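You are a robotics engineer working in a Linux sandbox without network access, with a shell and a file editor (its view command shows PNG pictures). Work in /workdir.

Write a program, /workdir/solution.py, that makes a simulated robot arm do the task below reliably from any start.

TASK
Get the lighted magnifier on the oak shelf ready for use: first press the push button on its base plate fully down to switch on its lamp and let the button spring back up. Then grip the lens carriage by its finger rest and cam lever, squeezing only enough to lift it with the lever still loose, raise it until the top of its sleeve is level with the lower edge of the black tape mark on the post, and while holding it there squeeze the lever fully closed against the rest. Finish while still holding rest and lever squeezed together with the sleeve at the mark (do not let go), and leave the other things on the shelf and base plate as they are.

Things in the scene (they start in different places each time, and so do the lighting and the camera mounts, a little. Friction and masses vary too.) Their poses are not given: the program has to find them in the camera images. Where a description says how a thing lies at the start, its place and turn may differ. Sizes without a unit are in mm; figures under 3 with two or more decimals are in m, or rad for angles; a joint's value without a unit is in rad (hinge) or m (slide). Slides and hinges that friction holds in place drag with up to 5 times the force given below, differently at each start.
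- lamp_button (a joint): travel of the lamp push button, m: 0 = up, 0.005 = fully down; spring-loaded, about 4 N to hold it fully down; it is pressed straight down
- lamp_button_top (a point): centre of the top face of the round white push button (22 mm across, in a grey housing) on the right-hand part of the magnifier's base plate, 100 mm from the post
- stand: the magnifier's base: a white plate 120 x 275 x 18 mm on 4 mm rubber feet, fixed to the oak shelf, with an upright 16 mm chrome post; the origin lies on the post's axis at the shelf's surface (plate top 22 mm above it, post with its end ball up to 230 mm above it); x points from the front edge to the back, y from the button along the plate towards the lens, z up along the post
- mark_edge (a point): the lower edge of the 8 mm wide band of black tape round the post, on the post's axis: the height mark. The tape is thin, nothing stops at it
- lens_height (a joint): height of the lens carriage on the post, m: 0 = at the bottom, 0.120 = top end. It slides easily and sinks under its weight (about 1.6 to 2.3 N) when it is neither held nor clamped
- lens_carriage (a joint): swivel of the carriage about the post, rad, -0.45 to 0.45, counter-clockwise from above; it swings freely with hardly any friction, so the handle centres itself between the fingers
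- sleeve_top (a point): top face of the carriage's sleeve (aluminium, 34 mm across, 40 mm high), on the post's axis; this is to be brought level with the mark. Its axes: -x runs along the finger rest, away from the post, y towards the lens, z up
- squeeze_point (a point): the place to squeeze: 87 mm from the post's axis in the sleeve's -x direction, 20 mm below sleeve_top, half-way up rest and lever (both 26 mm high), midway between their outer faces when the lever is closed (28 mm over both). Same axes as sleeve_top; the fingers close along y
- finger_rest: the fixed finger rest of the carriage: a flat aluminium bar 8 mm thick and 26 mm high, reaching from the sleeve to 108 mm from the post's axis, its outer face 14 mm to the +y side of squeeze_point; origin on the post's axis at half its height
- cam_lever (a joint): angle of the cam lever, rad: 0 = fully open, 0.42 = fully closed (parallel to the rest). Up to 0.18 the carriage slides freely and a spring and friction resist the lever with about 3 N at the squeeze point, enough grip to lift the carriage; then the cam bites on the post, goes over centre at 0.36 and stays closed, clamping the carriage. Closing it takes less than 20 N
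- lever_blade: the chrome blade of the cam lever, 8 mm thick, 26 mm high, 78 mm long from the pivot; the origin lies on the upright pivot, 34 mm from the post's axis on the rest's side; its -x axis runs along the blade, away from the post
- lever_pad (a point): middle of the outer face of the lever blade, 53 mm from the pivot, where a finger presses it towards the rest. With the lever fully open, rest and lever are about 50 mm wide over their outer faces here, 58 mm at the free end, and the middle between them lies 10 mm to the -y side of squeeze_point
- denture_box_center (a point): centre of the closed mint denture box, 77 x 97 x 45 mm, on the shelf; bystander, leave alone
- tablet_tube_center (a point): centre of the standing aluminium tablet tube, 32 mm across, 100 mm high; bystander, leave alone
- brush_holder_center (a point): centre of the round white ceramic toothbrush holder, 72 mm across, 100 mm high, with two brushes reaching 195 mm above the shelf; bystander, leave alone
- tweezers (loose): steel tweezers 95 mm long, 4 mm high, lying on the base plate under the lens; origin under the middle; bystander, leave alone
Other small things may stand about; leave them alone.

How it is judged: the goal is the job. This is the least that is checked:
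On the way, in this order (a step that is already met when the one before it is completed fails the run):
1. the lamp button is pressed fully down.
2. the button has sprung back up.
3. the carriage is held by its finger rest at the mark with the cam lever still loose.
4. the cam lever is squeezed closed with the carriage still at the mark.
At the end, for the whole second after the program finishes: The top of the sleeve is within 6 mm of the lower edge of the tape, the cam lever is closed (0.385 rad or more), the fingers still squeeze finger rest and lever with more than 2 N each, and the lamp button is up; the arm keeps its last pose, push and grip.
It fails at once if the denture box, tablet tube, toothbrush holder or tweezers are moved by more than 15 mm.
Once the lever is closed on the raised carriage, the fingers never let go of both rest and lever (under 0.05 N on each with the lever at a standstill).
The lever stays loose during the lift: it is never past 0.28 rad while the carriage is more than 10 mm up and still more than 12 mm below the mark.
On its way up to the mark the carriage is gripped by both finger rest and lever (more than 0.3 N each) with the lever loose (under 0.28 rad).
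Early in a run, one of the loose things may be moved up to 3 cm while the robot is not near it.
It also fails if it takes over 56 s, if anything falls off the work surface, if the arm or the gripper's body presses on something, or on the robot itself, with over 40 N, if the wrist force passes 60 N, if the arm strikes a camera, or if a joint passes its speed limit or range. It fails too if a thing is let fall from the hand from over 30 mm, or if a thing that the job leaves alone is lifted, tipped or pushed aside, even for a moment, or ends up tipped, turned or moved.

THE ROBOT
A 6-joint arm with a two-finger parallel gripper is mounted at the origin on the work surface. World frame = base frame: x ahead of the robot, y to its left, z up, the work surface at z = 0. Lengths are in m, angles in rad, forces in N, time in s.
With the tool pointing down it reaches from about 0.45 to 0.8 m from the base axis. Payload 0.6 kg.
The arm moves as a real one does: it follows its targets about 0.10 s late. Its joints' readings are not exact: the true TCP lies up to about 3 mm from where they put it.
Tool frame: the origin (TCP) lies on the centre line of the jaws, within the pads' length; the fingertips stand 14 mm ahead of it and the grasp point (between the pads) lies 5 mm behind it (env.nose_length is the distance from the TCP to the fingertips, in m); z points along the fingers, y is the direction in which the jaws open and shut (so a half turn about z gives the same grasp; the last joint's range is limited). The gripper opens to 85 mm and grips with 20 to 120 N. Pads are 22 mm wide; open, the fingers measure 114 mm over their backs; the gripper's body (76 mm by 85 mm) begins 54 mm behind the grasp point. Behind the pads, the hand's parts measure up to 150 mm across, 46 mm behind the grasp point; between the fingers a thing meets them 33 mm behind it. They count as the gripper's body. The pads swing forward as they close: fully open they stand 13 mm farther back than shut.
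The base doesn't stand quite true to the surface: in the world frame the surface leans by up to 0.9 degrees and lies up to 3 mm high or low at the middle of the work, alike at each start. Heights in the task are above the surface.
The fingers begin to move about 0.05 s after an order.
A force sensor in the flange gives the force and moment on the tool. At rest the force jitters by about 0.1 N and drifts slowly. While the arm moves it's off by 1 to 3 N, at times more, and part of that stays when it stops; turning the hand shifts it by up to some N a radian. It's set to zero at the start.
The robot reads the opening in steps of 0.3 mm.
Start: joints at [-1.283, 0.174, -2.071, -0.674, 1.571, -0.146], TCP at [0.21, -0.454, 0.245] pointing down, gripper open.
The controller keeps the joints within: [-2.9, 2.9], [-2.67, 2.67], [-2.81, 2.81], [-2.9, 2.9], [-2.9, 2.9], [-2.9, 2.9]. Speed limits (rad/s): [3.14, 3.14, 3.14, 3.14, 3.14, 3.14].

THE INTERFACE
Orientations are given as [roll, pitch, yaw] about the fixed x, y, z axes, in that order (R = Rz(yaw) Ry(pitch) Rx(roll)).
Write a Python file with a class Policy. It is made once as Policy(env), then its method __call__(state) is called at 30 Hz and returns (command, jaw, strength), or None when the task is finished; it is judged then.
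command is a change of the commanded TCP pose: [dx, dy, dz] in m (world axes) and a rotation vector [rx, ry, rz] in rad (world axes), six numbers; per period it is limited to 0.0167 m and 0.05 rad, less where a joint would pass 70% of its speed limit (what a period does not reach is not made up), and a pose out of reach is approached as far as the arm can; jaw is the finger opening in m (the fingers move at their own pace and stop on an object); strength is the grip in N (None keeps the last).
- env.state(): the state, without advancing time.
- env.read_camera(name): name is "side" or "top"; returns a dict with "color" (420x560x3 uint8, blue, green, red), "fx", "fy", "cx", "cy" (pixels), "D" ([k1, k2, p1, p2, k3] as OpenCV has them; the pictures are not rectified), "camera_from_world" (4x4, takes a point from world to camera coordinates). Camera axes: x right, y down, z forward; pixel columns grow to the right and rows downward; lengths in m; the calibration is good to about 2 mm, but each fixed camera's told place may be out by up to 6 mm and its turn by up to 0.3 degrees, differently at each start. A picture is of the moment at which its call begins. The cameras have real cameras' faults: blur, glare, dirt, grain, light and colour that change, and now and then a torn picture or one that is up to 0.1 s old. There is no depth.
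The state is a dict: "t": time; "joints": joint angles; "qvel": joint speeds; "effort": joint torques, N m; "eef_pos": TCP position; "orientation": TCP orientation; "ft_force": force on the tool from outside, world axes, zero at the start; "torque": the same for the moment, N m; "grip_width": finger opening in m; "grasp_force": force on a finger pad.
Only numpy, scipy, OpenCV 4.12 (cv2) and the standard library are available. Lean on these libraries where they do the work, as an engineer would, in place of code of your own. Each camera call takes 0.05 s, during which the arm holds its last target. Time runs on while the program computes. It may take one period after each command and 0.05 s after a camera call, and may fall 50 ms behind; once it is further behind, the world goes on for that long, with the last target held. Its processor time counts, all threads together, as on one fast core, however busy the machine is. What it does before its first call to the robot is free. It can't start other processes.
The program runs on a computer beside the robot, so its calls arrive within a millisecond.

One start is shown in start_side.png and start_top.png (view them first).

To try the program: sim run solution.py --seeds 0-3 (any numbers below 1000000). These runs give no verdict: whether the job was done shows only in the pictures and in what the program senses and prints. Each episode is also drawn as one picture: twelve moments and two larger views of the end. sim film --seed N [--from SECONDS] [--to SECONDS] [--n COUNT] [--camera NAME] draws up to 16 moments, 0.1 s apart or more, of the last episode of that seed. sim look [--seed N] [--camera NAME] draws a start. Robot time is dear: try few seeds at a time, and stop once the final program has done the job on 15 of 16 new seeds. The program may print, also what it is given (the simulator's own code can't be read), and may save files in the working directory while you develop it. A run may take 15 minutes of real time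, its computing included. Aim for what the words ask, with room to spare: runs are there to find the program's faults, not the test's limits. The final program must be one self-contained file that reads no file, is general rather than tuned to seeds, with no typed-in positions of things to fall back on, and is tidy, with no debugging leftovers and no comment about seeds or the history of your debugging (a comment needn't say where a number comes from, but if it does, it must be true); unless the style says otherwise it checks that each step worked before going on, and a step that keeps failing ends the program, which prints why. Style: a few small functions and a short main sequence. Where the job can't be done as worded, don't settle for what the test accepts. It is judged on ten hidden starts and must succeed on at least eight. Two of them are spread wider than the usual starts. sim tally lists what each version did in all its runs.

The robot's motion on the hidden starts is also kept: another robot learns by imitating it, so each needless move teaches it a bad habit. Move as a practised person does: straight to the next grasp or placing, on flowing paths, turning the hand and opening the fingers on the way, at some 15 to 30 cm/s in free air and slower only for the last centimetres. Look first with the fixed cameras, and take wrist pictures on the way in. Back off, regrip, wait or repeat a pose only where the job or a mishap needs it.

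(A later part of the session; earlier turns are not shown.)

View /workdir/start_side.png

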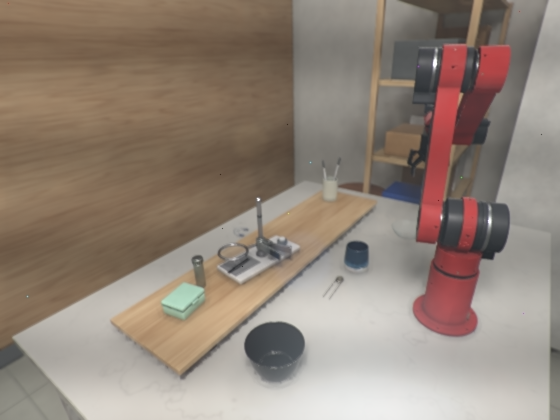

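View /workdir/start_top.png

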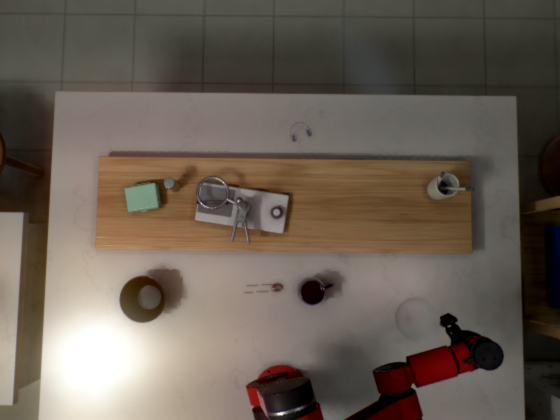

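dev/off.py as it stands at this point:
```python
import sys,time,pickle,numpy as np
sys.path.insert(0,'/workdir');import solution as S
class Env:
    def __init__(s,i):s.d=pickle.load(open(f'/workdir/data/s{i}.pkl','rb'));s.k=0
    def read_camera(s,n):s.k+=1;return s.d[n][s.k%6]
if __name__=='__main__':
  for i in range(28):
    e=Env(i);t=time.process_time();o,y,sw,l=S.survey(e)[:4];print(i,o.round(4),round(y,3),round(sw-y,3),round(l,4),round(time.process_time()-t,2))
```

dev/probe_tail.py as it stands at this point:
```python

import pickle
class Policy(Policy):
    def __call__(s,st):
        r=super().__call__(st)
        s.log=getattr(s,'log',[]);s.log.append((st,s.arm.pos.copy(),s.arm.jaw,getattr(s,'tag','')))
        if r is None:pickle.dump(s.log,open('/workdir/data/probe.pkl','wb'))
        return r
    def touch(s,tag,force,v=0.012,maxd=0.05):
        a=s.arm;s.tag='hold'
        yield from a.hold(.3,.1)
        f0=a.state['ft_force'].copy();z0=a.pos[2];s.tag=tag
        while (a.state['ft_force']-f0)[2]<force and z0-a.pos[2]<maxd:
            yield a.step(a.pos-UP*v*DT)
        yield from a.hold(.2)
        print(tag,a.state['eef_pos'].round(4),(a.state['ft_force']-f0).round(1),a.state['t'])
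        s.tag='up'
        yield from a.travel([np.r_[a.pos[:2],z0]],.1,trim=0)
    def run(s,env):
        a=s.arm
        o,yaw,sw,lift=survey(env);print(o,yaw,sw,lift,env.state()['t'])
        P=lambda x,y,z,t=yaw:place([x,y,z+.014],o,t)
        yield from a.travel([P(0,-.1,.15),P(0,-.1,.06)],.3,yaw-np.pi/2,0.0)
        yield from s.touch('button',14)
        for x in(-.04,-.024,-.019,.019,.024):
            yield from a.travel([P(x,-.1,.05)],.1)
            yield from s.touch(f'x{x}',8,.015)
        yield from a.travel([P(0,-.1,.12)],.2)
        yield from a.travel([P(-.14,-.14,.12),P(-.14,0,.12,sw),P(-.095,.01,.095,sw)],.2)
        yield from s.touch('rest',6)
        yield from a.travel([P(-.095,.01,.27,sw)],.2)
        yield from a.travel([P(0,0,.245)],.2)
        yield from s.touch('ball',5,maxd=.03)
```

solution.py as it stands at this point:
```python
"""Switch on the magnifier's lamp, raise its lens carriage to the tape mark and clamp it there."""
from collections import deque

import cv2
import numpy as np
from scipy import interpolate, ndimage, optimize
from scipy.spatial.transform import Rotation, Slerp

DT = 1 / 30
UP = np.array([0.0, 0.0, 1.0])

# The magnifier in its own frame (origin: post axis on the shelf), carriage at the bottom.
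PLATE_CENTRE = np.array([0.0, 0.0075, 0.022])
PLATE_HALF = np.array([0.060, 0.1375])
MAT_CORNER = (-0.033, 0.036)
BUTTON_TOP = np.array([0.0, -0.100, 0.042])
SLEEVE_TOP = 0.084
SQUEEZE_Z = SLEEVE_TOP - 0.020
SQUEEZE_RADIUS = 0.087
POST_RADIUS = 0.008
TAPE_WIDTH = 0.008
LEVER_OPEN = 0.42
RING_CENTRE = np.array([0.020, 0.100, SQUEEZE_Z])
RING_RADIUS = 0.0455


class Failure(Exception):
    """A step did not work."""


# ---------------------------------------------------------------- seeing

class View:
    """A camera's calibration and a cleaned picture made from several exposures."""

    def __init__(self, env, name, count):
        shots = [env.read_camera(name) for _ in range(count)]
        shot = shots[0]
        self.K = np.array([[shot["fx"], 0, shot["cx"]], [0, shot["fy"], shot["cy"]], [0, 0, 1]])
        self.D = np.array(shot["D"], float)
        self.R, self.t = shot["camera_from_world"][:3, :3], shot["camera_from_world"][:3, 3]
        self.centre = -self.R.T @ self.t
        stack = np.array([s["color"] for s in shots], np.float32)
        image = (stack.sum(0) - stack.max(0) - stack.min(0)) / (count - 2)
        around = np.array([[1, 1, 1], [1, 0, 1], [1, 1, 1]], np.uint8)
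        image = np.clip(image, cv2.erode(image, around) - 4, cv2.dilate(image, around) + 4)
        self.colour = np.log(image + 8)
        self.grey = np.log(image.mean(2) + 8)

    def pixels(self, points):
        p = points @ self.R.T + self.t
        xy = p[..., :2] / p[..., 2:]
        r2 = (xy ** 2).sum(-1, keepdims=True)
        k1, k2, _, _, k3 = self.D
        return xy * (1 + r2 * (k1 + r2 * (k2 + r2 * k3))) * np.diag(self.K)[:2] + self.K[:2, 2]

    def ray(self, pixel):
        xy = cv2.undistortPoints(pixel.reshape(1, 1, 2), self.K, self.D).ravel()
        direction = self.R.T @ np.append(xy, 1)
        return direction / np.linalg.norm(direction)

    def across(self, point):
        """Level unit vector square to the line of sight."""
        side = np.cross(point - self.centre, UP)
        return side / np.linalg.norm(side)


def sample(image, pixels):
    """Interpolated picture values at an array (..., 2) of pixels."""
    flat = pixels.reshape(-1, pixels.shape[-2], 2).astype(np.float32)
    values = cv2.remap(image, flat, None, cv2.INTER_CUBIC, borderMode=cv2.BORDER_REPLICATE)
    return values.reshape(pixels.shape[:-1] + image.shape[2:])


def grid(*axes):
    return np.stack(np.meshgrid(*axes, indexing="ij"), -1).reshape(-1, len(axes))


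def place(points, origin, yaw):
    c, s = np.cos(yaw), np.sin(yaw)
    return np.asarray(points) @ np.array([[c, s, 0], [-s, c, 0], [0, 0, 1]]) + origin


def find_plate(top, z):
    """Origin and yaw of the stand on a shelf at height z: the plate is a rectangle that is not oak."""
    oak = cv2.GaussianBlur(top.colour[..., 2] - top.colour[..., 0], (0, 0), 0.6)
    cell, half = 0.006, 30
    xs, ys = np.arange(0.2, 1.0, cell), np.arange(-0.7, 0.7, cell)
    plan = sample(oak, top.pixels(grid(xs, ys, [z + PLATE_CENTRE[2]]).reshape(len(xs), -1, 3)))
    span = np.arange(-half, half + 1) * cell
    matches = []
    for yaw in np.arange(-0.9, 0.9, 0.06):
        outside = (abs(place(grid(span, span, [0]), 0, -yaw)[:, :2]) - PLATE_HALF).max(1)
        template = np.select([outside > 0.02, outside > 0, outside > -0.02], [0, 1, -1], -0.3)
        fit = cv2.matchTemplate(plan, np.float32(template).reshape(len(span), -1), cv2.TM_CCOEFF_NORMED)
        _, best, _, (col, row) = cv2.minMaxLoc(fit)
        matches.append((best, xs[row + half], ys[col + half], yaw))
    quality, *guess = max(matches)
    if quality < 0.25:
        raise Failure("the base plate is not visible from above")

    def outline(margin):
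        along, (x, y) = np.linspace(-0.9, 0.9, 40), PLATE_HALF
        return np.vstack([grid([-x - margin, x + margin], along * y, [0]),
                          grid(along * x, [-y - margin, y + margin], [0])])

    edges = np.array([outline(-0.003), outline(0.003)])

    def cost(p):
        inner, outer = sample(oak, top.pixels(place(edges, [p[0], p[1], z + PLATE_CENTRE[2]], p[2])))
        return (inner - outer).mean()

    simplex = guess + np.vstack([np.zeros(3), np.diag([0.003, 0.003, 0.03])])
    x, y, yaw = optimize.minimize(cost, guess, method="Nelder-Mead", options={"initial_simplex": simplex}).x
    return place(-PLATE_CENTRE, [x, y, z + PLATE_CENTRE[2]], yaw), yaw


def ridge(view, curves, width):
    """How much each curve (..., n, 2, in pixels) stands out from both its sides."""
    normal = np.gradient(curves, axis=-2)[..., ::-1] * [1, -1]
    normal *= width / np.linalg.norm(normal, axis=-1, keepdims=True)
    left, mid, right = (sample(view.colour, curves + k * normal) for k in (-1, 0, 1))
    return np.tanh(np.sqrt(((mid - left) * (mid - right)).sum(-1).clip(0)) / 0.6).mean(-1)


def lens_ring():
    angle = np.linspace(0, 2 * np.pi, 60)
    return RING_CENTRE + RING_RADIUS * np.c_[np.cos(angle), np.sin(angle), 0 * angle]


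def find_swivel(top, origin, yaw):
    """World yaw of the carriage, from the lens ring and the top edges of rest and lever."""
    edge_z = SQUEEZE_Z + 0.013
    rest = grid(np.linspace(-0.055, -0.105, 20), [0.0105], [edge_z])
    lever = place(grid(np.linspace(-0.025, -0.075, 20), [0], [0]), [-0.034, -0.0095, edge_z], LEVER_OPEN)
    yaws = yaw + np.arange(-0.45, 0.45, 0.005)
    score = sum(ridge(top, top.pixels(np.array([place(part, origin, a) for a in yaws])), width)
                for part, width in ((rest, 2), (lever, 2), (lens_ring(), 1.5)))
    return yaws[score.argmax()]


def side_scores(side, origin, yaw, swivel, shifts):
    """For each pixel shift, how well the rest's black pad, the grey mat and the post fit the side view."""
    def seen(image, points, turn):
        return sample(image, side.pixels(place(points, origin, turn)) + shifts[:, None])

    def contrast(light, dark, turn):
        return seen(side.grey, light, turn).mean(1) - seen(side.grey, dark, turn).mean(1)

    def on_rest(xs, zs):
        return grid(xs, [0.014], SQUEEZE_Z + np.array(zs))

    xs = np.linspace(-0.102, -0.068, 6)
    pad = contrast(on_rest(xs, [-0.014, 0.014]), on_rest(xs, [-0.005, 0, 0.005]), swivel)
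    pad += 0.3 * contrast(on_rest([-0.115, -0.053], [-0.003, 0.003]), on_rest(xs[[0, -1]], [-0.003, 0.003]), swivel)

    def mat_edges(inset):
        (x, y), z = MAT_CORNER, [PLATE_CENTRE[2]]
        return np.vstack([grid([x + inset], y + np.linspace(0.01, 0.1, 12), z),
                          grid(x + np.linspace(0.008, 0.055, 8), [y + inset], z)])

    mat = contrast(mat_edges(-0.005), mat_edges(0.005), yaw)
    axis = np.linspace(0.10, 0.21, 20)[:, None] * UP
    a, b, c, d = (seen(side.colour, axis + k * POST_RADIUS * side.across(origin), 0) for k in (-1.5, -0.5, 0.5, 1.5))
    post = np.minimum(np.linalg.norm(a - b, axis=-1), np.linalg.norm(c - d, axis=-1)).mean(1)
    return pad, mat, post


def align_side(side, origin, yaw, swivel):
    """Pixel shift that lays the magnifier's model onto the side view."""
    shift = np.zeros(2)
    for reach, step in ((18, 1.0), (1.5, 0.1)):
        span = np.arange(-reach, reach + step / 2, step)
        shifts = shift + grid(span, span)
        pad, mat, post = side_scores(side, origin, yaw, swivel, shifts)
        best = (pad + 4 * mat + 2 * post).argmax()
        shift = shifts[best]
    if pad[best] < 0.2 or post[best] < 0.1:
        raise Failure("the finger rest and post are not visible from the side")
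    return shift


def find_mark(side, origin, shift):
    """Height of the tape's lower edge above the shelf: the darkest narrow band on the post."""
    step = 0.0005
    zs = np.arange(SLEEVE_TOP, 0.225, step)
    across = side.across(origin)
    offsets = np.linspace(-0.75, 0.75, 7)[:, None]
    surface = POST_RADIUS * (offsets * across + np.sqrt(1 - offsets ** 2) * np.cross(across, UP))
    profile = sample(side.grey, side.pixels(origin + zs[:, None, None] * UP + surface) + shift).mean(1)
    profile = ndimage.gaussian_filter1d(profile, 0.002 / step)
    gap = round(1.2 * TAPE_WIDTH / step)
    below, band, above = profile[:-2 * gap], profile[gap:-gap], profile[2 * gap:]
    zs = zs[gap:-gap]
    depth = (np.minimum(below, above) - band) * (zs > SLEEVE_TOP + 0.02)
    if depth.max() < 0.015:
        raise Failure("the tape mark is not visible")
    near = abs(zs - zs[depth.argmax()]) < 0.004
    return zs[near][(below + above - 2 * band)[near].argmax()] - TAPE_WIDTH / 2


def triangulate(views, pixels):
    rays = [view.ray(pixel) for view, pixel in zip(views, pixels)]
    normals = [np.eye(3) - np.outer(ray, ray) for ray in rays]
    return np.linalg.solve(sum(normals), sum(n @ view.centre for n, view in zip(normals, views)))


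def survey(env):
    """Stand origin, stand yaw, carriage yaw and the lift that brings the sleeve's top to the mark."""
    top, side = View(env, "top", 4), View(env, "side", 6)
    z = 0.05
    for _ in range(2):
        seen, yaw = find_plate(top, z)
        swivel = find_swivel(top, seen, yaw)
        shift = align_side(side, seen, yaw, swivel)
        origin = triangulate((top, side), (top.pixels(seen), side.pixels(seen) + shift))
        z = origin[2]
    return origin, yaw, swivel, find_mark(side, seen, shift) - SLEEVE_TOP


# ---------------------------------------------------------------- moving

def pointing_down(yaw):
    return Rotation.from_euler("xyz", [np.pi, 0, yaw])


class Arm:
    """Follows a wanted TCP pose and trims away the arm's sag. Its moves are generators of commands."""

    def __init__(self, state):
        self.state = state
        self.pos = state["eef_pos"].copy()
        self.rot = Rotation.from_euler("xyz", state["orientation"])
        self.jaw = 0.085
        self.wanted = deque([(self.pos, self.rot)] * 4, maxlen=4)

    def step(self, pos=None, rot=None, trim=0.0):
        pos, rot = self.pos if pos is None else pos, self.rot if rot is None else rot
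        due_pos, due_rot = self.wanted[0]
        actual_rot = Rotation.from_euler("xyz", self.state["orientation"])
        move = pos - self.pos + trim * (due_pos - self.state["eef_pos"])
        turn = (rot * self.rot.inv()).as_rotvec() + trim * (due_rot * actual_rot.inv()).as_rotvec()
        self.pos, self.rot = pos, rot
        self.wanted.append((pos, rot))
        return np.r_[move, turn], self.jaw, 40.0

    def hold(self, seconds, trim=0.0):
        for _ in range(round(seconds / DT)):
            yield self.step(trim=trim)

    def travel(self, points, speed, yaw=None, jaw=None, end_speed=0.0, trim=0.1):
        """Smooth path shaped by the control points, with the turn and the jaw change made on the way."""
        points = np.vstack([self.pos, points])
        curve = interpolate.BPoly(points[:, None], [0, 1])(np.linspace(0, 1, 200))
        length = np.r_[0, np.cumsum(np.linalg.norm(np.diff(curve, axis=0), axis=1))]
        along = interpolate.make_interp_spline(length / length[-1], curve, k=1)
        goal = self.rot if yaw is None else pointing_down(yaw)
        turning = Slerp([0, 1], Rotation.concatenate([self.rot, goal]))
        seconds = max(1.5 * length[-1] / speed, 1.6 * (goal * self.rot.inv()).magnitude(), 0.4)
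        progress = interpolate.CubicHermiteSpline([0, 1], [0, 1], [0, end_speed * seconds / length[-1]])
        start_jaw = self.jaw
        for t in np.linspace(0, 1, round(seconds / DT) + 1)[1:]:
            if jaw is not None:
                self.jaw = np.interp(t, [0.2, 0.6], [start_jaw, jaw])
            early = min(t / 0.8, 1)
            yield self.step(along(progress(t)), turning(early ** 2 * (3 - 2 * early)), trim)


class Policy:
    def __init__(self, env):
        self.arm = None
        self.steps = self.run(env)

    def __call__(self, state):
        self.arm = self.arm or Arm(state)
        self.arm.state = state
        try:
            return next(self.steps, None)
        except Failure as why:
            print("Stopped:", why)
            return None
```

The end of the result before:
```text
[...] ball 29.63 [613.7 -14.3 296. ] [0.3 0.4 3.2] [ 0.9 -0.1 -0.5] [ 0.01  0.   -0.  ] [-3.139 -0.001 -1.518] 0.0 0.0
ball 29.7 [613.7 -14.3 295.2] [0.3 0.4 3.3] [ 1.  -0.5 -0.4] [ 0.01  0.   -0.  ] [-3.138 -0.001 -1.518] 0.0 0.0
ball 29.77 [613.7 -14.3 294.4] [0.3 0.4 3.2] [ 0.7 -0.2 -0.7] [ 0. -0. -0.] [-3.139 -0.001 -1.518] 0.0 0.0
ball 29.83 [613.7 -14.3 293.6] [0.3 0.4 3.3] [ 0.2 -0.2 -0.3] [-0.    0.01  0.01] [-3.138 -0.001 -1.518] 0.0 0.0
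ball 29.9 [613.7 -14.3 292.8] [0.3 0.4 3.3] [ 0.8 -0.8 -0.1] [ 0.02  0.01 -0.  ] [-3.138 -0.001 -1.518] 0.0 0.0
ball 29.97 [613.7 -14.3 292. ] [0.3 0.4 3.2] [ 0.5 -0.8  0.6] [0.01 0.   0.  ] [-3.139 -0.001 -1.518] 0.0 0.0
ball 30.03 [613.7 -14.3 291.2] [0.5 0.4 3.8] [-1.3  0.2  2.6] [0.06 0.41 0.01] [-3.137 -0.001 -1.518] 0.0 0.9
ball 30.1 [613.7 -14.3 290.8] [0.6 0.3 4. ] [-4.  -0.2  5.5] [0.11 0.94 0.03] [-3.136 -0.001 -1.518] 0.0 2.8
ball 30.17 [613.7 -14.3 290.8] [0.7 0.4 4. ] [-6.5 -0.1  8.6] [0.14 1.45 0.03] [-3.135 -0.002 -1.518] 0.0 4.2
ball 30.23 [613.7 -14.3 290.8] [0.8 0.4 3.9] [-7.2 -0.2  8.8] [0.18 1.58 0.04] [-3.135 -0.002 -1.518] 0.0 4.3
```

```bash
cd /workdir; python3 -c "
import pickle,numpy as np
L=pickle.load(open('data/probe.pkl','rb'))
f=[np.linalg.norm(x[0]['ft_force']) for x in L];i=np.argmax(f);print(f[i],L[i][0]['t'],L[i][3],L[i][0]['ft_force'])
"
python3 - <<'E'
s=open('solution.py').read()
s=s.replace('-0.100, 0.042]','-0.100, 0.043]')
s=s[:s.index('class Policy:')]+'''def press_button(arm, origin, yaw, nose):
    """Press the button to its stop with shut fingers. Returns the shelf's height as the arm feels it."""
    top = place(BUTTON_TOP, origin, yaw) + nose * UP
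    yield from arm.travel([top + 0.16 * UP, top + 0.018 * UP], 0.32, yaw - 1.3, 0.0, end_speed=0.03)
    while arm.state["grasp_force"] < 0.3:
        yield arm.step(arm.pos - 0.03 * DT * UP, trim=0.1)
    first = arm.state["eef_pos"][2]
    while arm.state["grasp_force"] < 3.5:
        yield arm.step(arm.pos - 0.008 * DT * UP)
    print('travel', first - arm.state["eef_pos"][2], arm.state["eef_pos"][2] + 0.005 - top[2])
    return origin[2] + arm.state["eef_pos"][2] + 0.005 - top[2]


def do_job(arm, env):
    origin, yaw, swivel, lift = survey(env)
    print(origin, yaw, swivel - yaw, lift)
    origin[2] = yield from press_button(arm, origin, yaw, env.nose_length)
    heading = swivel + 0.010 / SQUEEZE_RADIUS
    grasp = place([-SQUEEZE_RADIUS, 0, SQUEEZE_Z - 0.003], origin, heading)
    wide = place([-0.16, -0.16, 0.14], origin, yaw)
    yield from arm.travel([arm.pos + 0.08 * UP, wide, grasp + 0.08 * UP, grasp + 0.025 * UP], 0.25, heading, 0.085, end_speed=0.05)
    while arm.pos[2] > grasp[2]:
        yield arm.step(arm.pos - 0.05 * DT * UP, trim=0.1)
    while arm.jaw > 0.066:
        arm.jaw -= 0.07 * DT
        yield arm.step(trim=0.1)
    while arm.jaw > 0.043:
        arm.jaw -= 0.012 * DT
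        yield arm.step()
    yield from arm.hold(0.3)
    yield from arm.travel([arm.pos + lift * UP], 0.1)
    yield from arm.hold(0.4, 0.1)
    View(env, 'side', 6)
    while arm.jaw > 0.02:
        arm.jaw -= 0.02 * DT
        yield arm.step()
    yield from arm.hold(0.4)
    View(env, 'side', 6)


class Policy:
    def __init__(self, env):
        self.arm = Arm(env.state())
        self.steps = do_job(self.arm, env)

    def __call__(self, state):
        self.arm.state = state
        try:
            return next(self.steps, None)
        except Failure as why:
            print("Stopped:", why)
            return None
'''
open('solution.py','w').write(s)
E
cat > dev/log_tail.py <<'E'

import pickle
class _Env:
    def __init__(s,env):s.e=env;s.nose_length=env.nose_length;s.shots=[]
    def state(s):return s.e.state()
    def read_camera(s,n):
        r=s.e.read_camera(n);s.shots.append((n,r));return r
class Policy(Policy):
    def __init__(s,env):
        s.env=_Env(env);s.log=[];super().__init__(s.env)
    def __call__(s,st):
        r=super().__call__(st)
        s.log.append((st,s.arm.pos.copy(),s.arm.jaw))
        if r is None:
            n=len(s.env.shots)
            for i in range(6):s.env.read_camera('side')
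            name='/workdir/data/tmp_%d.pkl'%(int(s.env.shots[0][1]['camera_from_world'][0,3]*1e8)%1000000)
            pickle.dump((s.log,s.env.shots),open(name,'wb'));print('LOG',name)
        return r
E
cat > dev/go.sh <<'E'
#!/bin/bash
# usage: go.sh seeds [flags]; runs solution.py with logging
cd /workdir; cat ${SRC:-solution.py} dev/log_tail.py $EXTRA > dev/logged.py
sim run dev/logged.py --seeds "$@" > data/last.txt; grep -v LOG data/last.txt
awk '/^seed [0-9]+:/{s=$2;gsub(":","",s)} /LOG/{print "mv "$2" data/r"s".pkl"}' data/last.txt | sh
E
chmod +x dev/go.sh; dev/go.sh 3 --film
cat > dev/tr.py <<'E'
import pickle,numpy as np,sys
np.set_printoptions(suppress=True,linewidth=200)
L,_=pickle.load(open(f'/workdir/data/r{sys.argv[1]}.pkl','rb'))
a,b,k=float(sys.argv[2]),float(sys.argv[3]),int(sys.argv[4])
for s,p,j in L[::k]:
    if a<=s['t']<=b:print('%.2f z%.1f'%(s['t'],s['eef_pos'][2]*1e3),((s['eef_pos']-p)*1e3).round(1),s['ft_force'].round(1),'j%.1f w%.1f g%.2f'%(j*1e3,s['grip_width']*1e3,s['grasp_force']))
E
python3 dev/tr.py 3 3 20 3
```

```text
49.52518729703254 20.9667 up [ 35.59142671  -4.51765515 -34.14066949]
seed 3: ran (14.62 s, 0.05 s of it while the program computed)
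  peaks (forces smoothed over 0.04 s; joint_speed as a share of its limit): {'wrist_N': 15.76, 'joint_speed': 0.4}
  printed:
    [ 0.61374703 -0.01431234  0.05260272] 0.05192715082408286 0.020000000000000406 0.056500000000000064
    travel 0.0048953830484128324 -0.0009570440610068148
seed 3 drawn, picture: /workdir/pics/film_30_3.png
1 run
3.05 z153.1 [-4.5 -3.  14.8] [-0.3 -0.8 -0.5] j0.0 w0.0 g0.00
3.15 z141.1 [-2.1 -1.2 10.6] [-0.5  0.2 -0.9] j0.0 w0.0 g0.00
3.25 z133.6 [-0.2 -1.2  7. ] [ 0.1 -1.  -1.6] j0.0 w0.0 g0.00
3.35 z130.1 [ 1.1 -1.7  6.5] [-0.5 -0.6 -1. ] j0.0 w0.0 g0.00
3.45 z127.2 [ 1.4 -1.6  6.6] [-0.6 -0.7 -0.3] j0.0 w0.0 g0.00
3.55 z123.2 [ 0.8 -1.1  5.6] [-0.8  0.4  0.1] j0.0 w0.0 g0.00
3.65 z119.2 [ 0.3 -0.6  4.6] [-0.2 -1.1 -0.4] j0.0 w0.0 g0.00
3.75 z115.8 [ 0.1 -0.4  4.2] [-0.3  0.6 -0.4] j0.0 w0.0 g0.00
3.85 z112.6 [ 0.  -0.1  4. ] [-0.8 -0.5 -0.6] j0.0 w0.0 g0.00
3.95 z109.5 [ 0.  -0.   3.9] [ 0.4  0.1 -0.5] j0.0 w0.0 g0.00
4.05 z106.9 [0.1 0.  2. ] [-1.9 -0.3  1.9] j0.0 w-0.0 g1.07
4.15 z105.5 [ 0.1 -0.   1.5] [-2.2 -0.2  2.5] j0.0 w-0.0 g1.42
4.25 z104.8 [ 0.1 -0.   1.6] [-2.7  0.5  3.1] j0.0 w-0.0 g1.63
4.35 z104.0 [0.1 0.  1.6] [-3.6 -0.2  3.1] j0.0 w-0.0 g1.85
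4.45 z103.6 [ 0.2 -0.   1.7] [-8.5  0.9 10. ] j0.0 w-0.0 g5.07
4.55 z103.6 [ 0.3 -0.  -0.2] [-10.7   1.6  12.1] j0.0 w0.0 g6.03
4.65 z103.7 [ 0.7  0.1 -3.9] [-4.3  0.9  6.8] j0.0 w-0.0 g3.57
4.75 z105.7 [ 1.4  0.5 -7.4] [ 2.5 -1.3  1.5] j0.0 w0.0 g1.33
4.85 z109.6 [  2.    1.8 -10.5] [-0.2  0.8 -2.7] j0.0 w0.0 g0.00
4.95 z115.5 [  3.3   2.8 -12.5] [-1.9  0.3 -1.8] j6.8 w0.6 g0.00
5.05 z124.3 [  6.2   3.1 -12. ] [ 0.7 -0.7 -1.7] j16.0 w8.0 g0.00
5.15 z133.1 [  8.9   3.2 -11.4] [ 0.2 -0.2 -1. ] j25.3 w17.3 g0.00
5.25 z141.8 [ 11.4   3.  -10.7] [ 0.3 -1.9 -0.4] j34.5 w26.4 g0.00
5.35 z150.0 [13.5  2.4 -9.8] [ 1.   0.2 -0.5] j43.7 w35.8 g0.00
5.45 z157.7 [15.2  1.2 -8.8] [ 0.7 -0.6  0.3] j53.0 w44.8 g0.00
5.55 z164.8 [16.5 -0.8 -7.7] [ 1.  -0.9 -1.8] j62.2 w54.2 g0.00
5.65 z170.7 [16.7 -4.  -6.7] [0.2 0.3 0.4] j71.4 w63.5 g0.00
5.75 z176.0 [15.6 -8.8 -4.5] [-0.1  0.2  0.3] j80.7 w72.6 g0.00
5.85 z180.0 [ 11.9 -14.5  -1.4] [-1.7 -1.  -0.7] j85.0 w82.0 g0.00
5.95 z181.7 [  6.9 -17.4   1.7] [-0.7 -0.5 -0.4] j85.0 w85.0 g0.00
6.05 z180.9 [  2.5 -17.6   3.9] [-2.2 -1.1  0.8] j85.0 w85.0 g0.00
6.15 z178.3 [ -0.4 -16.4   5.4] [-1.8 -1.  -0.9] j85.0 w85.0 g0.00
6.25 z175.3 [ -1.6 -14.8   7.6] [-1.8  0.2  0.3] j85.0 w85.0 g0.00
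6.35 z169.8 [ -2.5 -12.5   8.1] [-2.   1.4 -1.6] j85.0 w85.0 g0.00
6.45 z163.4 [-2.8 -9.9  8.3] [-1.4 -0.6 -0.4] j85.0 w85.0 g0.00
6.55 z156.7 [-2.3 -6.8  8.7] [-2.   0.2 -0.9] j85.0 w85.0 g0.00
6.65 z149.7 [-1.4 -3.7  8.4] [-1.2  1.  -0.6] j85.0 w85.0 g0.00
6.75 z143.0 [-0.7 -1.3  7. ] [-0.6  0.7 -0.2] j85.0 w85.0 g0.00
6.85 z137.4 [-0.4 -0.6  6.5] [-2.2 -0.1 -1.4] j85.0 w85.0 g0.00
6.95 z132.8 [ 0.  -0.5  6.9] [-1.8  0.  -1. ] j85.0 w85.0 g0.00
7.05 z127.9 [ 0.1 -0.4  6.9] [-0.9 -0.4 -0.2] j85.0 w85.0 g0.00
7.15 z122.8 [ 0.  -0.2  6.8] [-0.3 -0.  -1.7] j85.0 w85.0 g0.00
7.25 z117.7 [-0.  -0.   5.1] [-0.8 -0.4 -0.6] j82.7 w85.0 g0.00
7.35 z113.0 [-0.6  0.2  0.3] [-2.  -0.3 -1.6] j75.7 w81.4 g0.00
7.45 z112.8 [-0.2  0.2  0.2] [-1.8 -0.  -0.6] j68.7 w74.5 g0.00
7.55 z113.0 [-0.   0.2  0.3] [-1.3 -0.5 -1.6] j63.6 w67.4 g0.00
7.65 z113.2 [0.1 0.1 0.5] [-1.2 -0.8 -0.6] j62.4 w63.2 g0.00
7.75 z113.0 [0.  0.1 0.4] [-1.3 -0.4 -1. ] j61.2 w62.2 g0.00
7.85 z113.1 [0.1 0.1 0.5] [-1.2 -0.6 -0.8] j60.0 w61.1 g0.00
7.95 z113.0 [0.1 0.2 0.4] [-1.6 -0.1 -0.7] j58.8 w59.7 g0.24
8.05 z112.9 [0.  0.5 0.3] [-1.6  0.5 -0.3] j57.6 w58.6 g0.39
8.15 z112.9 [0.1 0.5 0.3] [-1.6  0.5 -0.6] j56.4 w57.5 g0.40
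8.25 z112.9 [0.1 0.5 0.3] [-1.6  0.7 -0.9] j55.2 w56.1 g0.40
8.35 z112.9 [-0.   0.4  0.2] [-2.3 -0.3 -0.2] j54.0 w55.0 g3.01
8.45 z112.8 [-0.1  0.3  0.2] [-4.1 -0.2  0.6] j52.8 w53.9 g3.21
8.55 z112.8 [-0.2  0.3  0.1] [-5.1 -0.5  1. ] j51.6 w52.5 g3.31
8.65 z112.8 [-0.2  0.3  0.1] [-5.  -0.   1.7] j50.4 w51.4 g3.30
8.75 z112.8 [-0.2  0.3  0.1] [-5.2  0.2  1.7] j49.2 w50.3 g3.31
8.85 z112.8 [-0.2  0.3  0.2] [-5.3 -0.   2. ] j48.0 w49.0 g3.34
8.95 z112.8 [-0.1  0.2  0.2] [-5.7  0.3  2.4] j46.8 w47.9 g3.40
9.05 z112.8 [-0.1  0.2  0.2] [-5.6  0.7  1.8] j45.6 w46.8 g3.44
9.15 z112.9 [-0.   0.2  0.2] [-5.6 -0.   2.6] j44.4 w45.4 g3.45
9.25 z112.9 [0.  0.2 0.2] [-6.3  0.3  3. ] j43.2 w44.3 g3.57
9.35 z112.8 [-0.1  0.1  0.2] [-7.4 -0.2  3.2] j42.8 w43.2 g4.37
9.45 z112.8 [-0.1  0.1  0.2] [-7.3 -0.7  3.8] j42.8 w42.9 g4.48
9.55 z112.8 [-0.1  0.1  0.2] [-7.7 -0.3  3.7] j42.8 w42.9 g4.45
9.65 z112.8 [-0.1  0.1 -0.8] [-7.3 -0.5  3.2] j42.8 w42.9 g4.46
9.75 z112.9 [-0.1  0.1 -5.6] [-5.  -0.3  3.1] j42.8 w42.9 g4.16
9.85 z115.9 [ -0.3   0.3 -10.4] [ 0.4 -0.6 -4.5] j42.8 w42.9 g2.88
9.95 z123.1 [ -0.4   0.4 -12.7] [-0.1 -0.4 -3.5] j42.8 w42.9 g2.47
10.05 z132.7 [ -0.4   0.4 -13.2] [-1.6  0.5 -5.3] j42.8 w42.9 g2.40
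10.15 z142.8 [ -0.5   0.3 -12.7] [-2.3 -0.5 -4.5] j42.8 w42.9 g2.38
10.25 z152.4 [ -0.5   0.3 -10.9] [-2.6 -1.1 -4.7] j42.8 w42.9 g2.32
10.35 z160.6 [-0.5  0.2 -7.5] [-3.6 -0.3 -4.6] j42.8 w42.9 g2.05
10.45 z166.6 [-0.   0.1 -2.5] [-5.4  0.3 -3.9] j42.8 w42.9 g2.46
10.55 z169.1 [ 0.4 -0.2 -0.1] [-4.3  0.6 -3.4] j42.8 w42.9 g2.43
10.65 z169.1 [ 0.4 -0.2 -0. ] [-4.   0.9 -4.1] j42.8 w42.9 g2.52
10.75 z169.1 [ 0.4 -0.2 -0. ] [-3.3  0.7 -4.3] j42.8 w42.9 g2.53
10.85 z169.3 [ 0.4 -0.2  0.2] [-3.2  0.8 -4.1] j42.1 w42.9 g2.54
11.25 z169.6 [ 0.3 -0.5  0.4] [-5.2  0.2 -3.8] j40.1 w41.8 g4.94
11.35 z169.5 [ 0.  -0.7  0.3] [-7.7  0.5 -2.6] j38.1 w39.9 g8.61
11.45 z169.4 [-0.2 -0.7  0.2] [-10.4   0.5  -1.1] j36.1 w38.0 g8.80
11.55 z169.3 [-0.4 -0.7  0.2] [-12.3  -0.1   0. ] j34.1 w35.8 g8.73
11.65 z169.4 [-0.4 -0.8  0.2] [-12.2  -0.3   0.3] j32.1 w33.8 g7.07
11.75 z169.6 [-0.1 -0.8  0.4] [-9.6  0.1 -0.9] j30.1 w31.9 g4.95
11.85 z169.9 [ 0.3 -0.6  0.8] [-6.4  0.4 -1.8] j28.1 w29.7 g3.18
11.95 z169.9 [ 0.3 -0.3  0.8] [-7.5  1.9 -0.6] j26.1 w28.1 g22.24
12.05 z169.9 [ 0.2 -0.1  0.8] [-10.1   2.4   1.1] j24.1 w27.0 g38.43
12.15 z169.9 [ 0.2 -0.1  0.8] [-9.8  2.4  1.4] j22.1 w27.0 g38.49
12.25 z169.9 [ 0.2 -0.1  0.8] [-9.4  2.4  1. ] j20.1 w27.0 g38.57
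12.35 z169.9 [ 0.2 -0.1  0.8] [-9.5  2.7  1.2] j19.5 w27.0 g38.59
12.45 z169.9 [ 0.2 -0.1  0.8] [-9.8  2.3  1.4] j19.5 w27.0 g38.59
12.55 z169.9 [ 0.2 -0.1  0.8] [-9.9  2.3  1.3] j19.5 w27.0 g38.59
12.65 z169.9 [ 0.2 -0.1  0.8] [-9.8  2.6  1. ] j19.5 w27.0 g38.59
```

View /workdir/pics/film_30_3.png

```bash
cd /workdir; cat > dev/zoom.py <<'E'
import pickle,numpy as np,sys,cv2
sys.path.insert(0,'/workdir');import solution as S
class Env:
    def __init__(s,sh):s.sh=list(sh)
    def read_camera(s,n):
        k=[i for i,x in enumerate(s.sh) if x[0]==n][0];return s.sh.pop(k)[1]
if __name__=='__main__':
  rows=[]
  for sd in sys.argv[1:]:
    L,sh=pickle.load(open(f'/workdir/data/r{sd}.pkl','rb'));o=S.survey(Env(sh))[0]
    side=[x[1]['color'] for x in sh if x[0]=='side'];v=S.View(Env(sh),'side',6);c=v.pixels(o+[0,0,.13]).astype(int)
    T=[]
    for k in(0,6,len(side)-6):
        im=np.mean(side[k:k+6],0)[c[1]-38:c[1]+38,c[0]-45:c[0]+35];im=(im/np.percentile(im,99)*255).clip(0,255).astype('u1')
        T.append(cv2.resize(im,None,fx=8,fy=8,interpolation=cv2.INTER_CUBIC))
    rows.append(cv2.hconcat(T))
  cv2.imwrite('/tmp/a.png',cv2.vconcat(rows))
E
python3 dev/zoom.py 3
```

View /tmp/a.png

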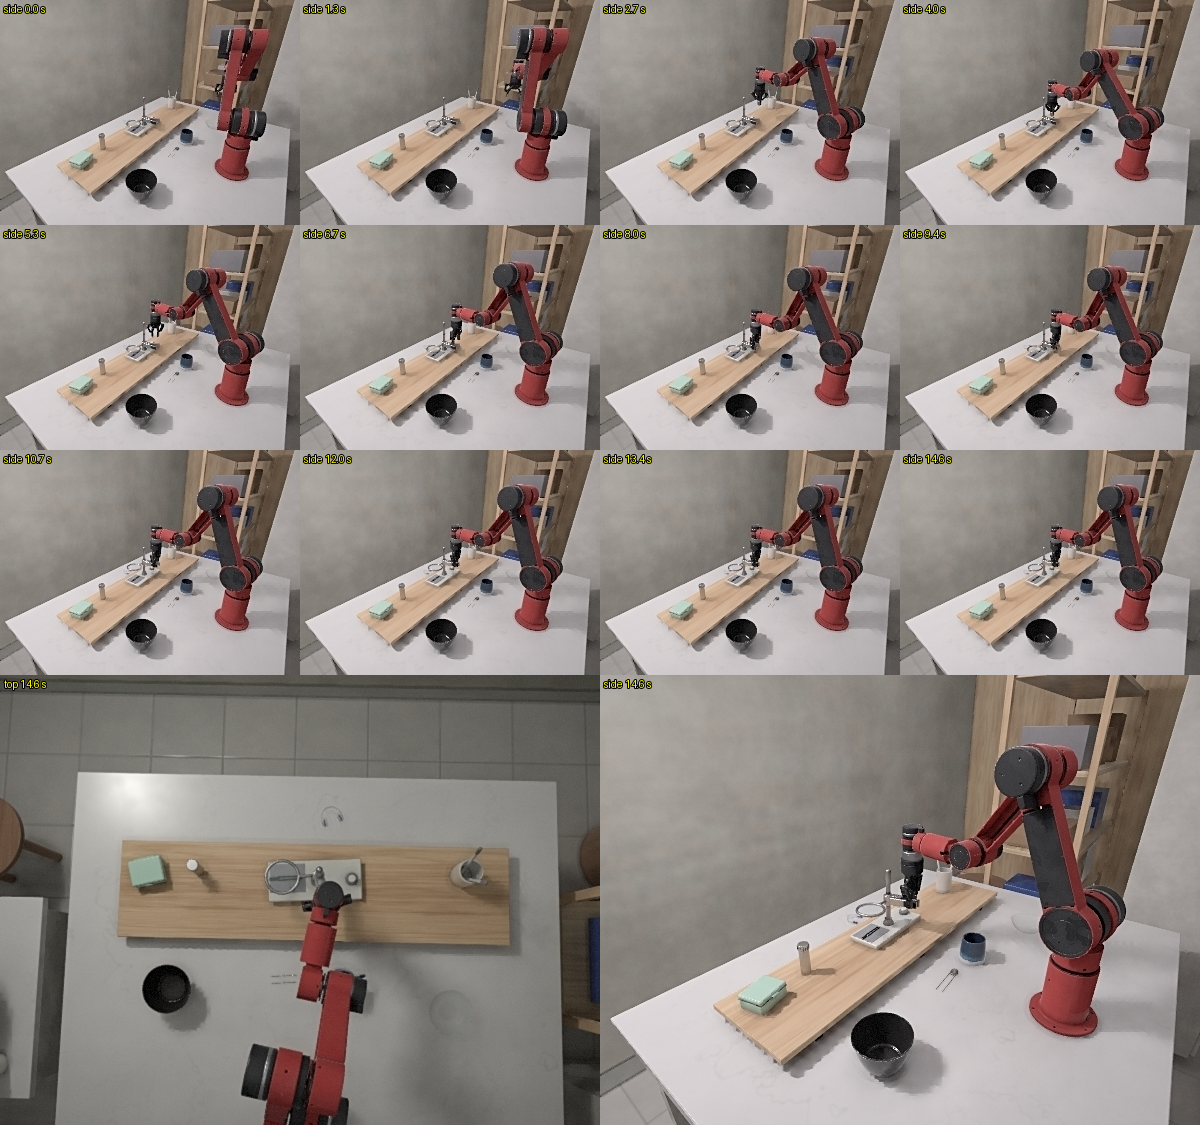

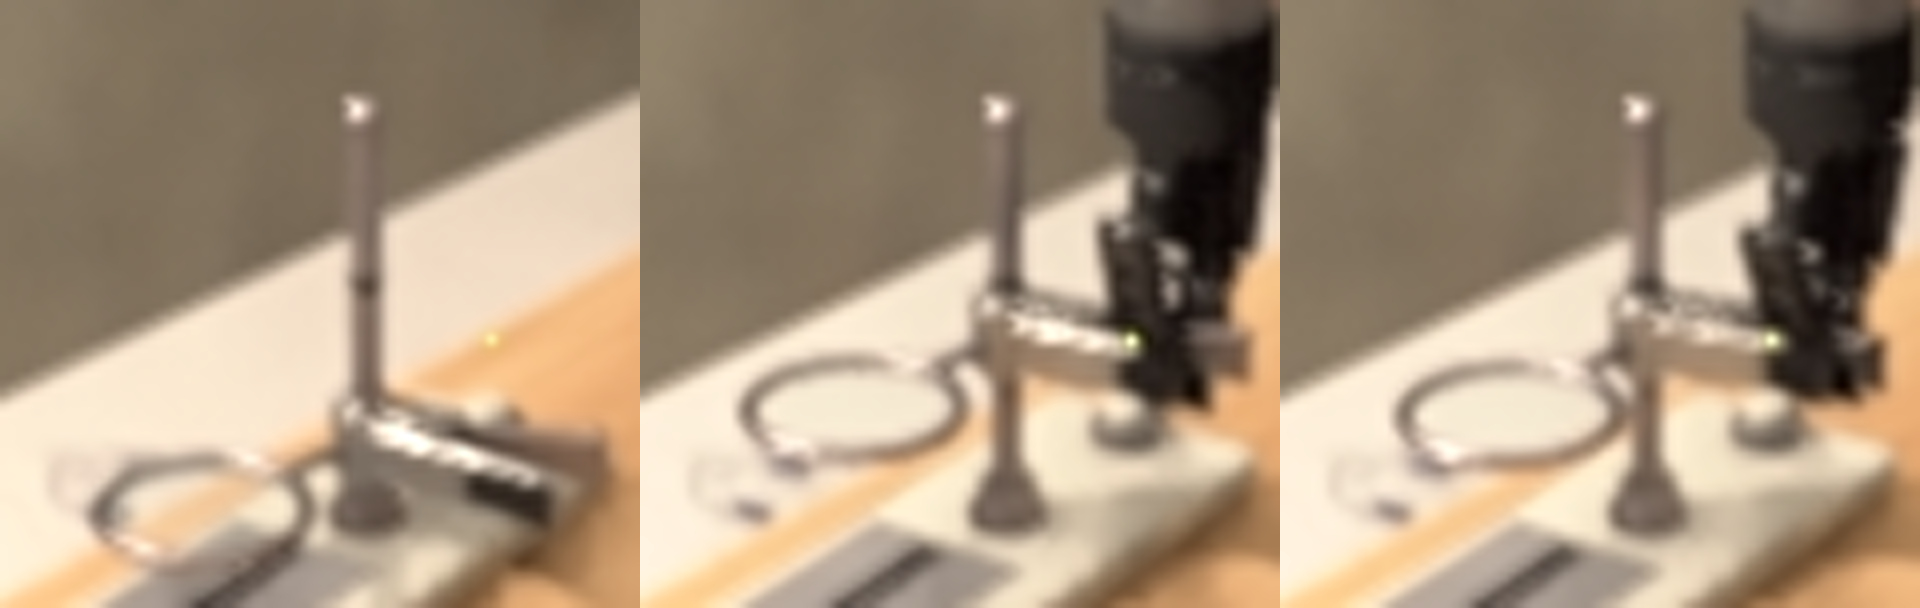

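```bash
cd /workdir/dev; cat > ringtest.py <<'E'
from off import *
from solution import *
R=[]
def ringfit(side,seen,shift,sw,h0,width,dh=.012,ds=.15):
    hs=h0+np.arange(-dh,dh,.0004);ss=sw+np.arange(-ds,ds,.01)
    C=np.array([place(lens_ring(),seen,a) for a in ss])[:,None]+hs[:,None,None]*UP
    sc=ridge(side,side.pixels(C)+shift,width);a,b=np.unravel_index(sc.argmax(),sc.shape)
    return hs[b],ss[a]-sw,sc.max()
if __name__=='__main__':
  for i in range(28):
    e=Env(i);top,side=View(e,'top',4),View(e,'side',6)
    seen,yaw=find_plate(top,.051);sw=find_swivel(top,seen,yaw);sh=align_side(side,seen,yaw,sw)
    d=np.arange(-3,3,.05);pad,mat,post=side_scores(side,seen,yaw,sw,sh+np.c_[0*d,d])
    k=-1/np.diff(side.pixels(seen+[[0,0,.06],[0,0,.061]])[:,1])[0]
    r=[-d[pad.argmax()]*k,-d[mat.argmax()]*k]
    for w in(1.5,2,2.5):
        h,s,q=ringfit(side,seen,sh,sw,0,w);r+=[h*1e3,s*100,q]
    R.append(r);print(i,np.round(r,2))
  R=np.array(R);print(R.mean(0).round(2),R.std(0).round(2))
  for a,b in((0,1),(0,5),(1,5)):print(a,b,(R[:,a]-R[:,b]).std())
E
python3 ringtest.py
```

```text
0 [ 0.63 -0.63  2.8   4.    0.44  3.6   4.    0.54  3.6   4.    0.58]
1 [0.   0.75 3.2  3.   0.35 4.   4.   0.47 4.   4.   0.53]
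2 [-0.21  0.    2.4   1.    0.43  2.8   2.    0.54  2.8   2.    0.59]
3 [ 0.41 -0.41  4.4   3.    0.38  3.6   3.    0.47  4.4   3.    0.5 ]
4 [ 0.77 -1.34  4.4   6.    0.42  5.6   7.    0.51  4.    5.    0.55]
5 [-0.4   0.    2.    3.    0.44  2.    3.    0.53  2.4   4.    0.56]
6 [-1.02  0.41  3.2   0.    0.33  3.2   0.    0.43  3.2   0.    0.48]
7 [-1.42  0.81  5.6   2.    0.31  3.6   1.    0.38  3.6   1.    0.4 ]
8 [0.19 0.57 2.8  3.   0.39 2.4  2.   0.5  2.8  2.   0.55]
9 [0.21 0.21 2.8  1.   0.3  3.2  1.   0.37 2.4  2.   0.41]
10 [-0.41  0.2   3.6   1.    0.46  4.8   3.    0.57  4.4   3.    0.61]
11 [-0.84  1.47  3.2   1.    0.31  3.6   1.    0.39  2.8   0.    0.42]
12 [ 0.39 -1.17  1.2  -1.    0.37  1.2  -2.    0.44  0.4  -2.    0.47]
13 [ 0.2  -0.79  2.8   3.    0.35  2.4   3.    0.47  2.    5.    0.53]
14 [-0.99  0.99  2.4   3.    0.47  1.6   2.    0.53  1.6   2.    0.55]
15 [-0.41  0.61  0.4   2.    0.39  0.8   3.    0.45  0.4   3.    0.46]
16 [-0.2   0.6   4.4   2.    0.44  4.    1.    0.5   2.8   0.    0.54]
17 [0.21 0.   2.   3.   0.48 2.   3.   0.58 2.   3.   0.62]
18 [-0.98  0.79  6.8  10.    0.37  6.8  10.    0.48  6.4   9.    0.53]
19 [-0.38  1.15  4.   -1.    0.41  2.4  -3.    0.49  3.2  -3.    0.53]
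20 [-0.41  0.41  1.6  -2.    0.43  1.6  -2.    0.52  1.6  -2.    0.55]
21 [ 1.03 -1.24  1.6   4.    0.37  2.    5.    0.49  2.4   5.    0.53]
22 [0.   0.65 4.   4.   0.32 3.6  3.   0.39 3.2  3.   0.4 ]
23 [ 2.09 -1.46  1.2   8.    0.36  1.6   9.    0.43  1.6   9.    0.45]
24 [-0.83  0.62  3.2   3.    0.31  3.6   3.    0.43  3.2   2.    0.48]
25 [-0.85  1.71 -0.8  -2.    0.27 -1.6  -3.    0.34 -0.4  -1.    0.35]
26 [0.   0.44 3.6  1.   0.35 3.6  1.   0.43 3.2  0.   0.46]
27 [-0.2   0.59  7.2  -4.    0.25  6.4   6.    0.33  8.4   6.    0.37]
[-0.12  0.21  3.07  2.18  0.38  3.01  2.5   0.46  2.94  2.46  0.5 ] [0.72 0.82 1.71 2.87 0.06 1.69 3.06 0.07 1.71 2.9  0.07]
0 1 1.4641602047220883
0 5 1.8802032167203102
1 5 1.9017430953252301
```

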